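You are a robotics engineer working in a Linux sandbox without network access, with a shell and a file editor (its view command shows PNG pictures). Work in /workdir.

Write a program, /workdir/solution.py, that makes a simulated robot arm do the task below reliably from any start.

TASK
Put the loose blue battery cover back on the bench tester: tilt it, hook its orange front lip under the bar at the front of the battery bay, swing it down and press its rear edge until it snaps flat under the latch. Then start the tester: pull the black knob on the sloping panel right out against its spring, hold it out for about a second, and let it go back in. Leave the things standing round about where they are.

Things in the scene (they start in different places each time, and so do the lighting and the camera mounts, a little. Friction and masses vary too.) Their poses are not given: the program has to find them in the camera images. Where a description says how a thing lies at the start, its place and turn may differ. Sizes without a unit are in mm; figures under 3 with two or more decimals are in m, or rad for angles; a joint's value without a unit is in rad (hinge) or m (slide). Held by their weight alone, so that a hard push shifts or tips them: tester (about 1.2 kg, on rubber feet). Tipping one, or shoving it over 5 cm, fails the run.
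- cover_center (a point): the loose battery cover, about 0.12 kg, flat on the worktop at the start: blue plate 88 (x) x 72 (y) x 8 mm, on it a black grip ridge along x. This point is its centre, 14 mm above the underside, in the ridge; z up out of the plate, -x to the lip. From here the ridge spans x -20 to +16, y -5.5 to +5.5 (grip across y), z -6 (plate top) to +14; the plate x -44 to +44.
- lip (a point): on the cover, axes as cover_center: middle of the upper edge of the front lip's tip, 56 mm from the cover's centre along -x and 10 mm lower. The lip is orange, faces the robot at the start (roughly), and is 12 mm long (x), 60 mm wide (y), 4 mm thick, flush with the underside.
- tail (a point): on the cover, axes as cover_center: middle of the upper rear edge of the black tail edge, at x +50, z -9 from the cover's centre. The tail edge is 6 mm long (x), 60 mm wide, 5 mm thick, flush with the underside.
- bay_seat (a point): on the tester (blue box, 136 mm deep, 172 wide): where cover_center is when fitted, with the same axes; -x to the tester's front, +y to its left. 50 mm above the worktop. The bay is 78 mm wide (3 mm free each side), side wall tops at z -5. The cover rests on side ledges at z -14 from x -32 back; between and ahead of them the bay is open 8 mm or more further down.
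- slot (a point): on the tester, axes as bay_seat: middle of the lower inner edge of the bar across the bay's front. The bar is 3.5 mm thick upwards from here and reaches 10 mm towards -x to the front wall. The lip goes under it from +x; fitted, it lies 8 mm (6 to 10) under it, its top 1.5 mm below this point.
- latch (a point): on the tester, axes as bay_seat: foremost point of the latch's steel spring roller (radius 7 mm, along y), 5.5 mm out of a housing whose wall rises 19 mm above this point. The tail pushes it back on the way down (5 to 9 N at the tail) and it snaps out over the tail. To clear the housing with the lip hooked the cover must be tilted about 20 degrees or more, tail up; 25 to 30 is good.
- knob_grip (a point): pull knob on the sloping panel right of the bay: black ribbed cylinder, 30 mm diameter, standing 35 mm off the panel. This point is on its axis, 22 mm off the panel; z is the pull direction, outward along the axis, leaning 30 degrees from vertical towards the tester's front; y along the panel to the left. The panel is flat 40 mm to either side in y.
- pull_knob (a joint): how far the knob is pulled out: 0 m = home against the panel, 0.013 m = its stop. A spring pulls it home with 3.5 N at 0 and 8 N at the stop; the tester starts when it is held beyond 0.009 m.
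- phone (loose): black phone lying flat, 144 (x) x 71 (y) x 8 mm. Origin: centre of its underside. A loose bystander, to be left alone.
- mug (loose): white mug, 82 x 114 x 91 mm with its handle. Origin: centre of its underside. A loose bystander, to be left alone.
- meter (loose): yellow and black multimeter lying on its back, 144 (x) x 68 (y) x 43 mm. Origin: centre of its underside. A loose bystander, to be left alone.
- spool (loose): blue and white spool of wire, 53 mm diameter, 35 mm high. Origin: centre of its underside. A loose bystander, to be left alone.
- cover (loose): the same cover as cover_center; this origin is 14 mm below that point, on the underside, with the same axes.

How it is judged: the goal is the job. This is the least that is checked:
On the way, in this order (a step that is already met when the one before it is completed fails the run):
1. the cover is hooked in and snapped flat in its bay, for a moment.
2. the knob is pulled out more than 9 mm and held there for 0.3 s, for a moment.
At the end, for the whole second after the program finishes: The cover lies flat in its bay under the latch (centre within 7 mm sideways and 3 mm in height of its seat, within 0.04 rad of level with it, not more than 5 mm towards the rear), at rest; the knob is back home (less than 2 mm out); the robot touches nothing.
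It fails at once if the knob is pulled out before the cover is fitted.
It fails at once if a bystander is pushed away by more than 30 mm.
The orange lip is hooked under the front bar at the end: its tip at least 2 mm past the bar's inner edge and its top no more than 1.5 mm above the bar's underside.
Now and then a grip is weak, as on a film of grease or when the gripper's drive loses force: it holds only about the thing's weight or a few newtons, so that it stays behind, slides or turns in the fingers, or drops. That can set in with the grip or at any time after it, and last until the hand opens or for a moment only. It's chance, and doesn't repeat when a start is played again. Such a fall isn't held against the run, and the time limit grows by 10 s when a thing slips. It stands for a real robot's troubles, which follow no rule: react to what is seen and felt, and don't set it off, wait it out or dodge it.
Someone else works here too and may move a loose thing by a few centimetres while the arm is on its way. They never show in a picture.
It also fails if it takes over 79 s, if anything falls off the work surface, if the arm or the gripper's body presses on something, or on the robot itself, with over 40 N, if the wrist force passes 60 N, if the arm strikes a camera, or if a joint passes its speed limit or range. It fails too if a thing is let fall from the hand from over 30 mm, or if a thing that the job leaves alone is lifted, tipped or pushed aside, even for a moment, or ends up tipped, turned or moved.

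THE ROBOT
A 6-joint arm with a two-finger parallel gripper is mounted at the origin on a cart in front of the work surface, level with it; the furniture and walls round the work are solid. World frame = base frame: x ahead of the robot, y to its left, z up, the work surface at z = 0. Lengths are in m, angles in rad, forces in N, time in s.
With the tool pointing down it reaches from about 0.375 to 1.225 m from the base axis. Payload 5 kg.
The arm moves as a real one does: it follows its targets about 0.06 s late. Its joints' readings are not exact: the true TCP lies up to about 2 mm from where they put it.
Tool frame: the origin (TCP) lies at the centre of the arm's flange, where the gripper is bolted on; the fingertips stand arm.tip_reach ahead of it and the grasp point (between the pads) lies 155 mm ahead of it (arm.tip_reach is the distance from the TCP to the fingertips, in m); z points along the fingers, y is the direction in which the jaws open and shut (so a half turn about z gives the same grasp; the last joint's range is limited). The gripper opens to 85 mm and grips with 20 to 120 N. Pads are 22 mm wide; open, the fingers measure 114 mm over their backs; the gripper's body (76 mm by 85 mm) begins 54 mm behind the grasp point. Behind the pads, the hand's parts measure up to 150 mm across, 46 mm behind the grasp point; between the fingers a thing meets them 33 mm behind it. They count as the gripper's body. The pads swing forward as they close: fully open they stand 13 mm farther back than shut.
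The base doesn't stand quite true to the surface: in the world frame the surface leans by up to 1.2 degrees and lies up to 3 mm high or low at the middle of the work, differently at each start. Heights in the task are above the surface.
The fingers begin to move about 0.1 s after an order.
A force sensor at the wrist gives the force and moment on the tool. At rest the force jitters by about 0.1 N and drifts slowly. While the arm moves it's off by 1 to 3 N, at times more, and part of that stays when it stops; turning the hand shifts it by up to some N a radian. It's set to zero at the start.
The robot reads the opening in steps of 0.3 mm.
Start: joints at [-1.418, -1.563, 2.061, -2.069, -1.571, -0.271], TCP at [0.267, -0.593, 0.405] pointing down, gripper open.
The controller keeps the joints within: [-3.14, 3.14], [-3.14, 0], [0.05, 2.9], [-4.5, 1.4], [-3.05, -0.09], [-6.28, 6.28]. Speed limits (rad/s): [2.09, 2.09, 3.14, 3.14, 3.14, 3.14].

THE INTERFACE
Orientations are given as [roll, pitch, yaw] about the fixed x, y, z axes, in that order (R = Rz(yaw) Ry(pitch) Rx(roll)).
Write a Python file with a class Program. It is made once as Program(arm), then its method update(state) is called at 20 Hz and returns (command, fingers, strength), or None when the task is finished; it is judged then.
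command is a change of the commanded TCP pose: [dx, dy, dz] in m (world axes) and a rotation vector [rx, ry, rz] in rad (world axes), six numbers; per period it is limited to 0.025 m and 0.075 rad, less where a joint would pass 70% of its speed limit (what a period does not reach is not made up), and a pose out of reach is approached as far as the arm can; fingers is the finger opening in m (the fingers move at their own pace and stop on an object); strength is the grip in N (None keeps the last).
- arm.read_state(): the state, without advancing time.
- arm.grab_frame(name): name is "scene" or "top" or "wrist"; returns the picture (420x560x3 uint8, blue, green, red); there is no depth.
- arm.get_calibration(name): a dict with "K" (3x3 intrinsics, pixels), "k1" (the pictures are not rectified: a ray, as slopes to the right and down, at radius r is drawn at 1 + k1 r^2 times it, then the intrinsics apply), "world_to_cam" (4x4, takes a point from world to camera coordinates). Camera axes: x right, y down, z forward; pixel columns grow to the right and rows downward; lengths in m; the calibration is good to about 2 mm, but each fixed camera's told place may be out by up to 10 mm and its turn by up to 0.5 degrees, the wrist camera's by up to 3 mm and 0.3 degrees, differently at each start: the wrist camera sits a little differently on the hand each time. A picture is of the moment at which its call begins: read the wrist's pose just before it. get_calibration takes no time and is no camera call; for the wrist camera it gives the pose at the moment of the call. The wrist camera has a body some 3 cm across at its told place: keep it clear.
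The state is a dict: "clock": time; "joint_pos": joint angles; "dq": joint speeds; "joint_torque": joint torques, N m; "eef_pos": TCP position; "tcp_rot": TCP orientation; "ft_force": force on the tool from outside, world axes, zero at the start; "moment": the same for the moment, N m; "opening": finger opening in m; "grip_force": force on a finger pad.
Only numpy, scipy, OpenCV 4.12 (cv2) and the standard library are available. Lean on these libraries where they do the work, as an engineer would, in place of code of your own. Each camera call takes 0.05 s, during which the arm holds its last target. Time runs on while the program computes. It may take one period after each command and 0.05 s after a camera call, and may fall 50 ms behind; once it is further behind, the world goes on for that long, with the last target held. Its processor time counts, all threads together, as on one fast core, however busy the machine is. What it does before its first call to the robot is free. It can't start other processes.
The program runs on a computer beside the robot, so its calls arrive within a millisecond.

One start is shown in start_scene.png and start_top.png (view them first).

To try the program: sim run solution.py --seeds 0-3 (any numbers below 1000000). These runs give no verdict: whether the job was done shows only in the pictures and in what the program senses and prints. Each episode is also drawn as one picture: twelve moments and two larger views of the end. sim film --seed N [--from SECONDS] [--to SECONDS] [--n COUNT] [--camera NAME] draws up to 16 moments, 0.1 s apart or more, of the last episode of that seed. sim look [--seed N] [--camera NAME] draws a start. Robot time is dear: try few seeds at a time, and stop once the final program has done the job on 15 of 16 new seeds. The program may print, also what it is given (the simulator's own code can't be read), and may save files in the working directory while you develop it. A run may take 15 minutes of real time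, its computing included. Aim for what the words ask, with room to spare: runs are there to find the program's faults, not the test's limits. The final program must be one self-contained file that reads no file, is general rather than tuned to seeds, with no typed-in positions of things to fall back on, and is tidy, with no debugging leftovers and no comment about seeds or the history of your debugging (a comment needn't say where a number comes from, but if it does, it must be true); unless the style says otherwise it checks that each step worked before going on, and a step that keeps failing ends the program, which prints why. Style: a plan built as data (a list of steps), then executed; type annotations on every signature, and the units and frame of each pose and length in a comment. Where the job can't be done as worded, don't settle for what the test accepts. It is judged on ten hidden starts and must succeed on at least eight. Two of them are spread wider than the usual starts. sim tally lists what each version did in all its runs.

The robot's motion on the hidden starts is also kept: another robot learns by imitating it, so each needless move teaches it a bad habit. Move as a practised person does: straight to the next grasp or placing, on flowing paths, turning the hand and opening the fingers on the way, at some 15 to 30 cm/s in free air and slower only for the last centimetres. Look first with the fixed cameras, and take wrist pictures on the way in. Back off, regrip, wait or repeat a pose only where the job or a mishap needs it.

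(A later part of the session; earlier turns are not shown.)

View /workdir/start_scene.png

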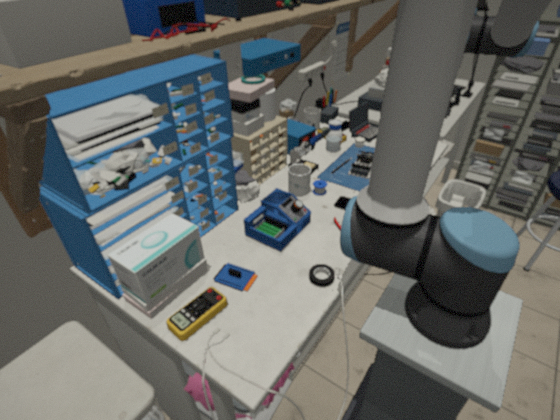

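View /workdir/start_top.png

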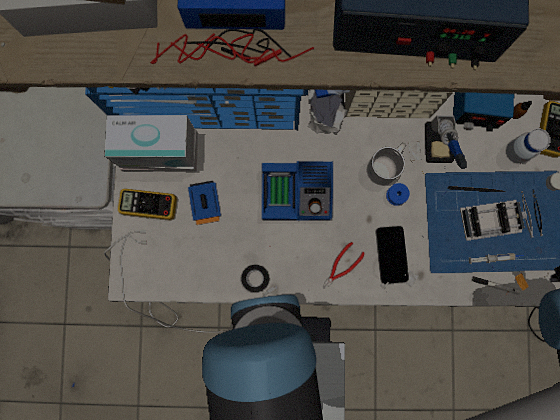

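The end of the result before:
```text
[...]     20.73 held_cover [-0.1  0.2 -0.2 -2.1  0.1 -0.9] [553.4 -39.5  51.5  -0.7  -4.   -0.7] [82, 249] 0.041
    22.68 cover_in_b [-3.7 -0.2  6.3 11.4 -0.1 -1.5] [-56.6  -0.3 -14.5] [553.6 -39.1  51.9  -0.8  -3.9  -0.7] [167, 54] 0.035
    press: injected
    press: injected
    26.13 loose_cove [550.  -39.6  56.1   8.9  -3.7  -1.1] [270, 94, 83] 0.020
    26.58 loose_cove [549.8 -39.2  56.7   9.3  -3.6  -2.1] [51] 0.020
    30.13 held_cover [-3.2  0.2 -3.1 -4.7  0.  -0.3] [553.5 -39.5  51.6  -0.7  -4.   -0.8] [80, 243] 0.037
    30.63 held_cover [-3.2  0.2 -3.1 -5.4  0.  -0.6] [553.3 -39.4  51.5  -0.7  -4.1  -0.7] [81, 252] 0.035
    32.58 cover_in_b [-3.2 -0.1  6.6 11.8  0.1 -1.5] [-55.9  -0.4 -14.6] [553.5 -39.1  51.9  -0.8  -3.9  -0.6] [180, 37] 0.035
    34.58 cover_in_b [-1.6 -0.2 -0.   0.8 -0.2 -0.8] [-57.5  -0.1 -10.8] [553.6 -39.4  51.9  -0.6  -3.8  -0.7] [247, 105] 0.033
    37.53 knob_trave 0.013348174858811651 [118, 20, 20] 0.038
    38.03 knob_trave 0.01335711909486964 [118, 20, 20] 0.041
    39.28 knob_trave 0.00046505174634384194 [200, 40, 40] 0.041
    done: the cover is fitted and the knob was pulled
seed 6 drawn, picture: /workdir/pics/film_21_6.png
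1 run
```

```bash
cd /workdir; sim run solution.py --seeds 1000-1003; sim run solution.py --seeds 1004-1007
```

```text
seed 1000: ran (16.1 s)
  peaks (forces smoothed over 0.04 s; joint_speed as a share of its limit): {'wrist_N': 11.61, 'joint_speed': 0.49}; upsets: ['cover was moved 30 mm at 1.3 s']
  printed:
    done: the cover is fitted and the knob was pulled
seed 1001: ran (17.0 s)
  peaks (forces smoothed over 0.04 s; joint_speed as a share of its limit): {'wrist_N': 14.18, 'joint_speed': 0.4}; upsets: ['cover was moved 31 mm at 1.9 s']
  printed:
    done: the cover is fitted and the knob was pulled
seed 1002: ran (18.1 s)
  peaks (forces smoothed over 0.04 s; joint_speed as a share of its limit): {'wrist_N': 15.24, 'joint_speed': 0.43}
  printed:
    done: the cover is fitted and the knob was pulled
seed 1003: ran (16.25 s)
  peaks (forces smoothed over 0.04 s; joint_speed as a share of its limit): {'wrist_N': 14.38, 'joint_speed': 0.42}; upsets: ['cover was moved 34 mm at 1.5 s']
  printed:
    done: the cover is fitted and the knob was pulled
seed 1000 drawn, picture: /workdir/pics/film_25_1000.png
seed 1001 drawn, picture: /workdir/pics/film_25_1001.png
seed 1002 drawn, picture: /workdir/pics/film_25_1002.png
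seed 1003 drawn, picture: /workdir/pics/film_25_1003.png
4 run
seed 1004: ran (17.35 s)
  peaks (forces smoothed over 0.04 s; joint_speed as a share of its limit): {'wrist_N': 15.92, 'joint_speed': 0.42}; upsets: ['cover was moved 32 mm at 2.8 s']
  printed:
    done: the cover is fitted and the knob was pulled
seed 1005: ran (18.05 s)
  peaks (forces smoothed over 0.04 s; joint_speed as a share of its limit): {'wrist_N': 15.42, 'joint_speed': 0.41}
  printed:
    done: the cover is fitted and the knob was pulled
seed 1006: ran (16.65 s, 0.05 s of it while the program computed)
  peaks (forces smoothed over 0.04 s; joint_speed as a share of its limit): {'wrist_N': 15.03, 'joint_speed': 0.42}; upsets: ['cover was moved 27 mm at 2.0 s']
  printed:
    done: the cover is fitted and the knob was pulled
seed 1007: ran (17.6 s)
  peaks (forces smoothed over 0.04 s; joint_speed as a share of its limit): {'wrist_N': 11.24, 'joint_speed': 0.43}; upsets: ['cover was moved 19 mm at 2.6 s']
  printed:
    done: the cover is fitted and the knob was pulled
seed 1004 drawn, picture: /workdir/pics/film_29_1004.png
seed 1005 drawn, picture: /workdir/pics/film_29_1005.png
seed 1006 drawn, picture: /workdir/pics/film_29_1006.png
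seed 1007 drawn, picture: /workdir/pics/film_29_1007.png
4 run
```

```bash
cd /workdir; sim run solution.py --seeds 1008-1011; sim run solution.py --seeds 1012-1015; python3 - <<'E'
import cv2,glob,numpy as np
for k in (0,1):
    I=[cv2.imread(glob.glob(f'pics/film_*_{s}.png')[0])[675:] for s in range(1000+8*k,1008+8*k)]
    I=[np.hstack([i[60:,180:600],i[60:,700:1140]]) for i in I]
    cv2.imwrite(f'end{k}.png',np.vstack([np.hstack(I[j:j+2]) for j in (0,2,4,6)]))
E
```

View /workdir/end0.png

View /workdir/end1.png

```text
seed 1008: ran (17.2 s)
  peaks (forces smoothed over 0.04 s; joint_speed as a share of its limit): {'wrist_N': 13.1, 'joint_speed': 0.45}; upsets: ['cover was moved 19 mm at 2.6 s']
  printed:
    done: the cover is fitted and the knob was pulled
seed 1009: ran (21.49 s, 0.29 s of it while the program computed)
  peaks (forces smoothed over 0.04 s; joint_speed as a share of its limit): {'wrist_N': 14.2, 'joint_speed': 0.41}; upsets: ['cover was moved 32 mm at 2.8 s']
  printed:
    carry: the grip was lost
    done: the cover is fitted and the knob was pulled
seed 1010: ran (17.65 s)
  peaks (forces smoothed over 0.04 s; joint_speed as a share of its limit): {'wrist_N': 15.44, 'joint_speed': 0.39}
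  printed:
    done: the cover is fitted and the knob was pulled
seed 1011: ran (17.6 s)
  peaks (forces smoothed over 0.04 s; joint_speed as a share of its limit): {'wrist_N': 16.54, 'joint_speed': 0.34}; upsets: ['cover was moved 32 mm at 3.1 s']
  printed:
    done: the cover is fitted and the knob was pulled
seed 1008 drawn, picture: /workdir/pics/film_33_1008.png
seed 1009 drawn, picture: /workdir/pics/film_33_1009.png
seed 1010 drawn, picture: /workdir/pics/film_33_1010.png
seed 1011 drawn, picture: /workdir/pics/film_33_1011.png
4 run
seed 1012: ran (17.5 s)
  peaks (forces smoothed over 0.04 s; joint_speed as a share of its limit): {'wrist_N': 16.77, 'joint_speed': 0.49}
  printed:
    done: the cover is fitted and the knob was pulled
seed 1013: ran (16.45 s)
  peaks (forces smoothed over 0.04 s; joint_speed as a share of its limit): {'wrist_N': 13.55, 'joint_speed': 0.44}; upsets: ['cover was moved 30 mm at 1.7 s']
  printed:
    done: the cover is fitted and the knob was pulled
seed 1014: ran (17.0 s)
  peaks (forces smoothed over 0.04 s; joint_speed as a share of its limit): {'wrist_N': 16.18, 'joint_speed': 0.47}
  printed:
    done: the cover is fitted and the knob was pulled
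seed 1015: ran (16.25 s)
  peaks (forces smoothed over 0.04 s; joint_speed as a share of its limit): {'wrist_N': 14.47, 'joint_speed': 0.46}; upsets: ['cover was moved 29 mm at 1.2 s']
  printed:
    done: the cover is fitted and the knob was pulled
seed 1012 drawn, picture: /workdir/pics/film_37_1012.png
seed 1013 drawn, picture: /workdir/pics/film_37_1013.png
seed 1014 drawn, picture: /workdir/pics/film_37_1014.png
seed 1015 drawn, picture: /workdir/pics/film_37_1015.png
4 run
```

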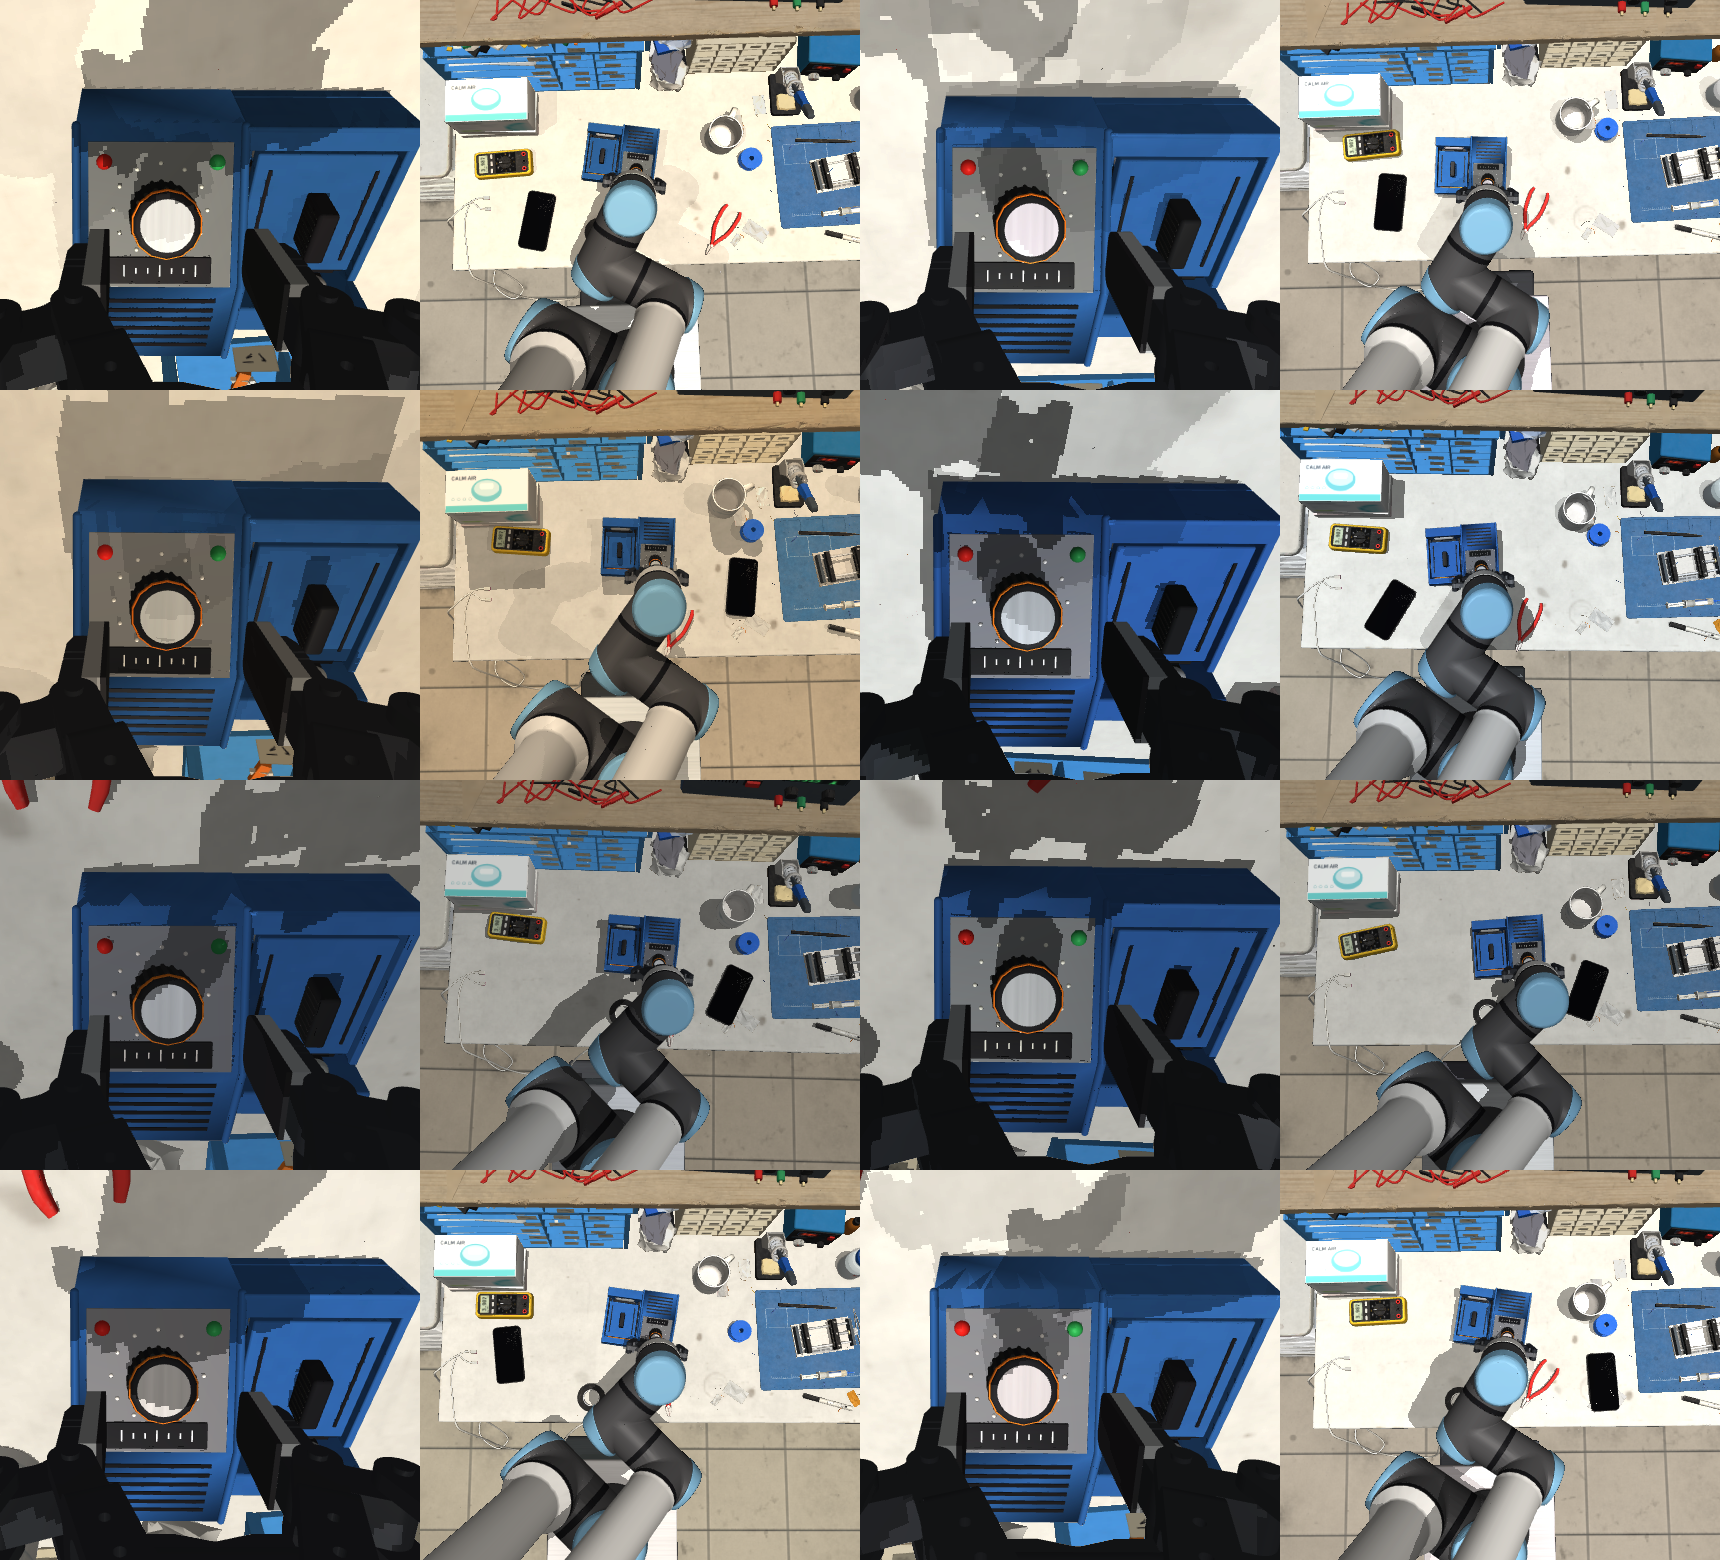

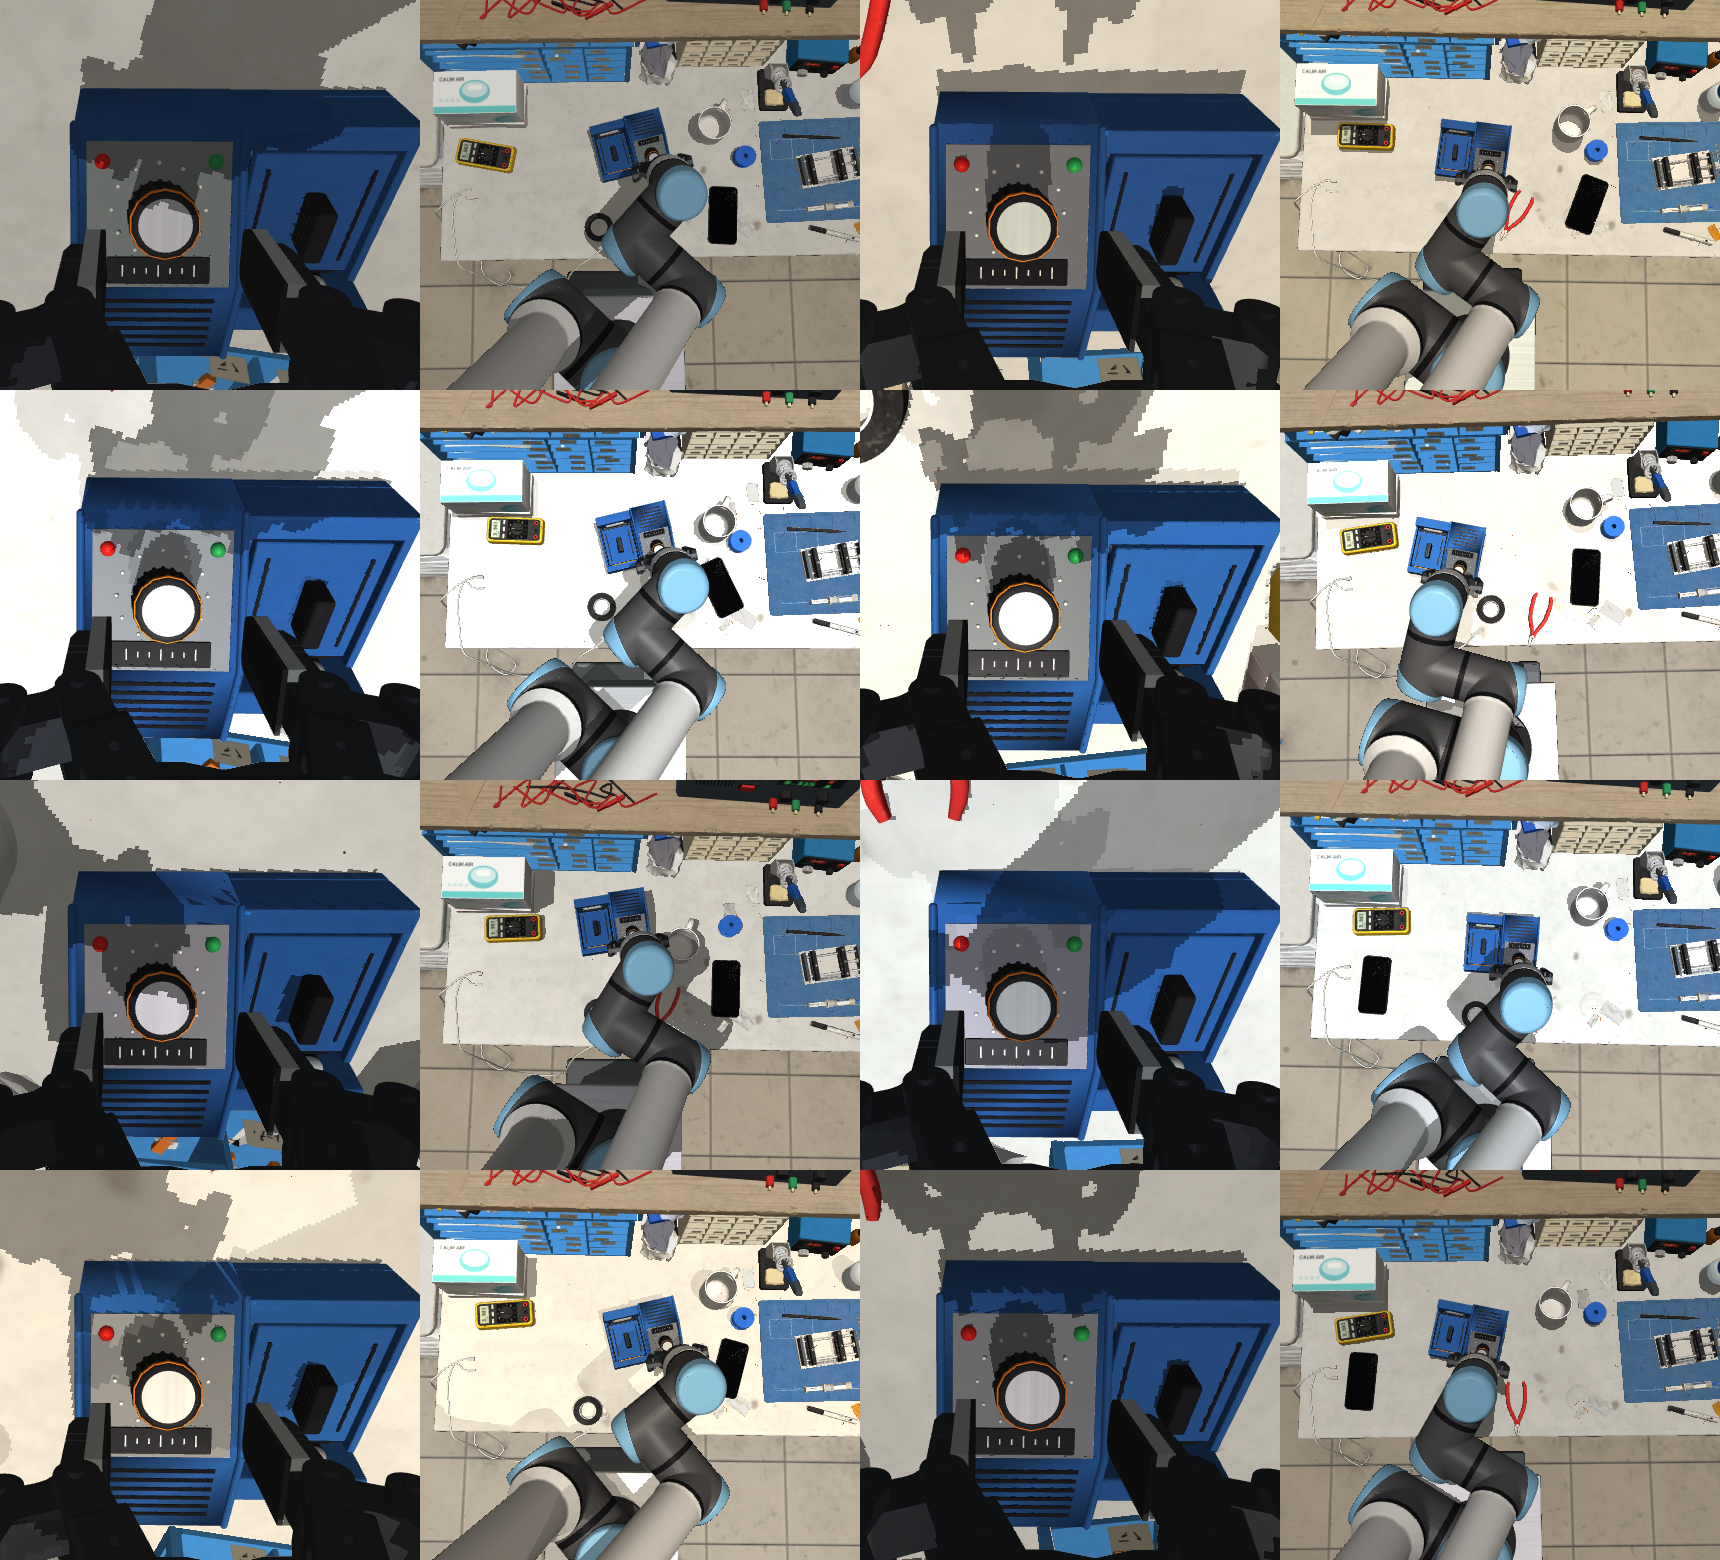

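```bash
cd /workdir; sim film --seed 1009 --from 4.8 --to 9.3 --n 16 --camera wrist; sim tally; grep -nE "open\(|seed|pickle|lambda" solution.py; python3 - <<'E'
import ast
t=ast.parse(open('solution.py').read())
for f in ast.walk(t):
    if isinstance(f,ast.FunctionDef) and (f.returns is None or any(a.annotation is None and a.arg!='self' for a in f.args.args)): print('unannotated',f.name)
names=[n.id for n in ast.walk(t) if isinstance(n,ast.Name)]
print([n for n in set(names) if n.isupper() and names.count(n)==1])
E
mkdir -p dev; mv ba.py kin.py off.py plot.py probe.py ref.py show.py t.py t2.py t3.py dev.py *.txt z*.png m.png end?.png data dev/; ls
```

View /workdir/pics/part_0_1009.png

```text
picture: /workdir/pics/part_1_1009.png
versions 1-5: 7 runs
version 6, dev.py: 1 runs, on seeds 5; peak wrist force 17 N, highest fall 0 mm, largest shift of a thing to be left alone 0 mm
version 7, dev.py: 1 runs, on seeds 5; peak wrist force 17 N, highest fall 0 mm, largest shift of a thing to be left alone 0 mm
version 8, dev.py: 4 runs, on seeds 11-13,27; peak wrist force 18 N, highest fall 0 mm, largest shift of a thing to be left alone 0 mm
version 9, dev.py: 1 runs, on seeds 14; peak wrist force 16 N, highest fall 29 mm, largest shift of a thing to be left alone 0 mm
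version 10, dev.py: 1 runs, on seeds 16; peak wrist force 13 N, highest fall 20 mm, largest shift of a thing to be left alone 0 mm
version 11, dev.py: 1 runs, on seeds 17; peak wrist force 17 N, highest fall 25 mm, largest shift of a thing to be left alone 0 mm
version 12, dev.py: 1 runs, on seeds 22; peak wrist force 16 N, highest fall 56 mm, largest shift of a thing to be left alone 0 mm
version 13, dev.py: 1 runs, on seeds 23; peak wrist force 7 N, highest fall 33 mm, largest shift of a thing to be left alone 0 mm
version 14, dev.py: 1 runs, on seeds 10; peak wrist force 64 N, highest fall 0 mm, largest shift of a thing to be left alone 0 mm
version 15, dev.py: 1 runs, on seeds 10; peak wrist force 7 N, highest fall 24 mm, largest shift of a thing to be left alone 0 mm
version 16, dev.py: 1 runs, on seeds 6; peak wrist force 13 N, highest fall 0 mm, largest shift of a thing to be left alone 0 mm
version 17, solution.py as it stands: 16 runs, on seeds 1000-1015; peak wrist force 17 N, highest fall 1 mm, largest shift of a thing to be left alone 0 mm
[]
dev
pics
solution.py
start_scene.png
start_top.png
```

```text
The path /workdir/pics/part_0_1009.png does not exist. Please provide a valid path.
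```

View /workdir/pics/part_1_1009.png

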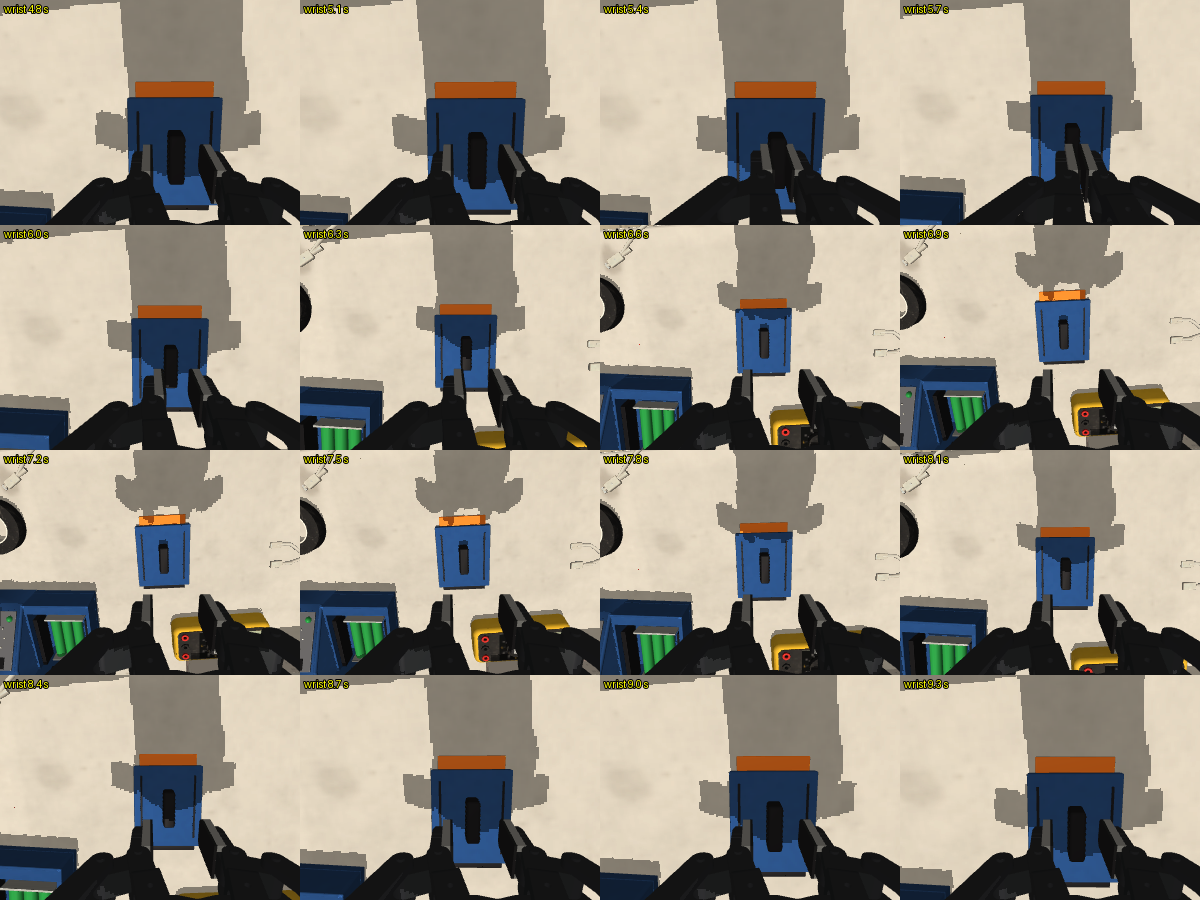

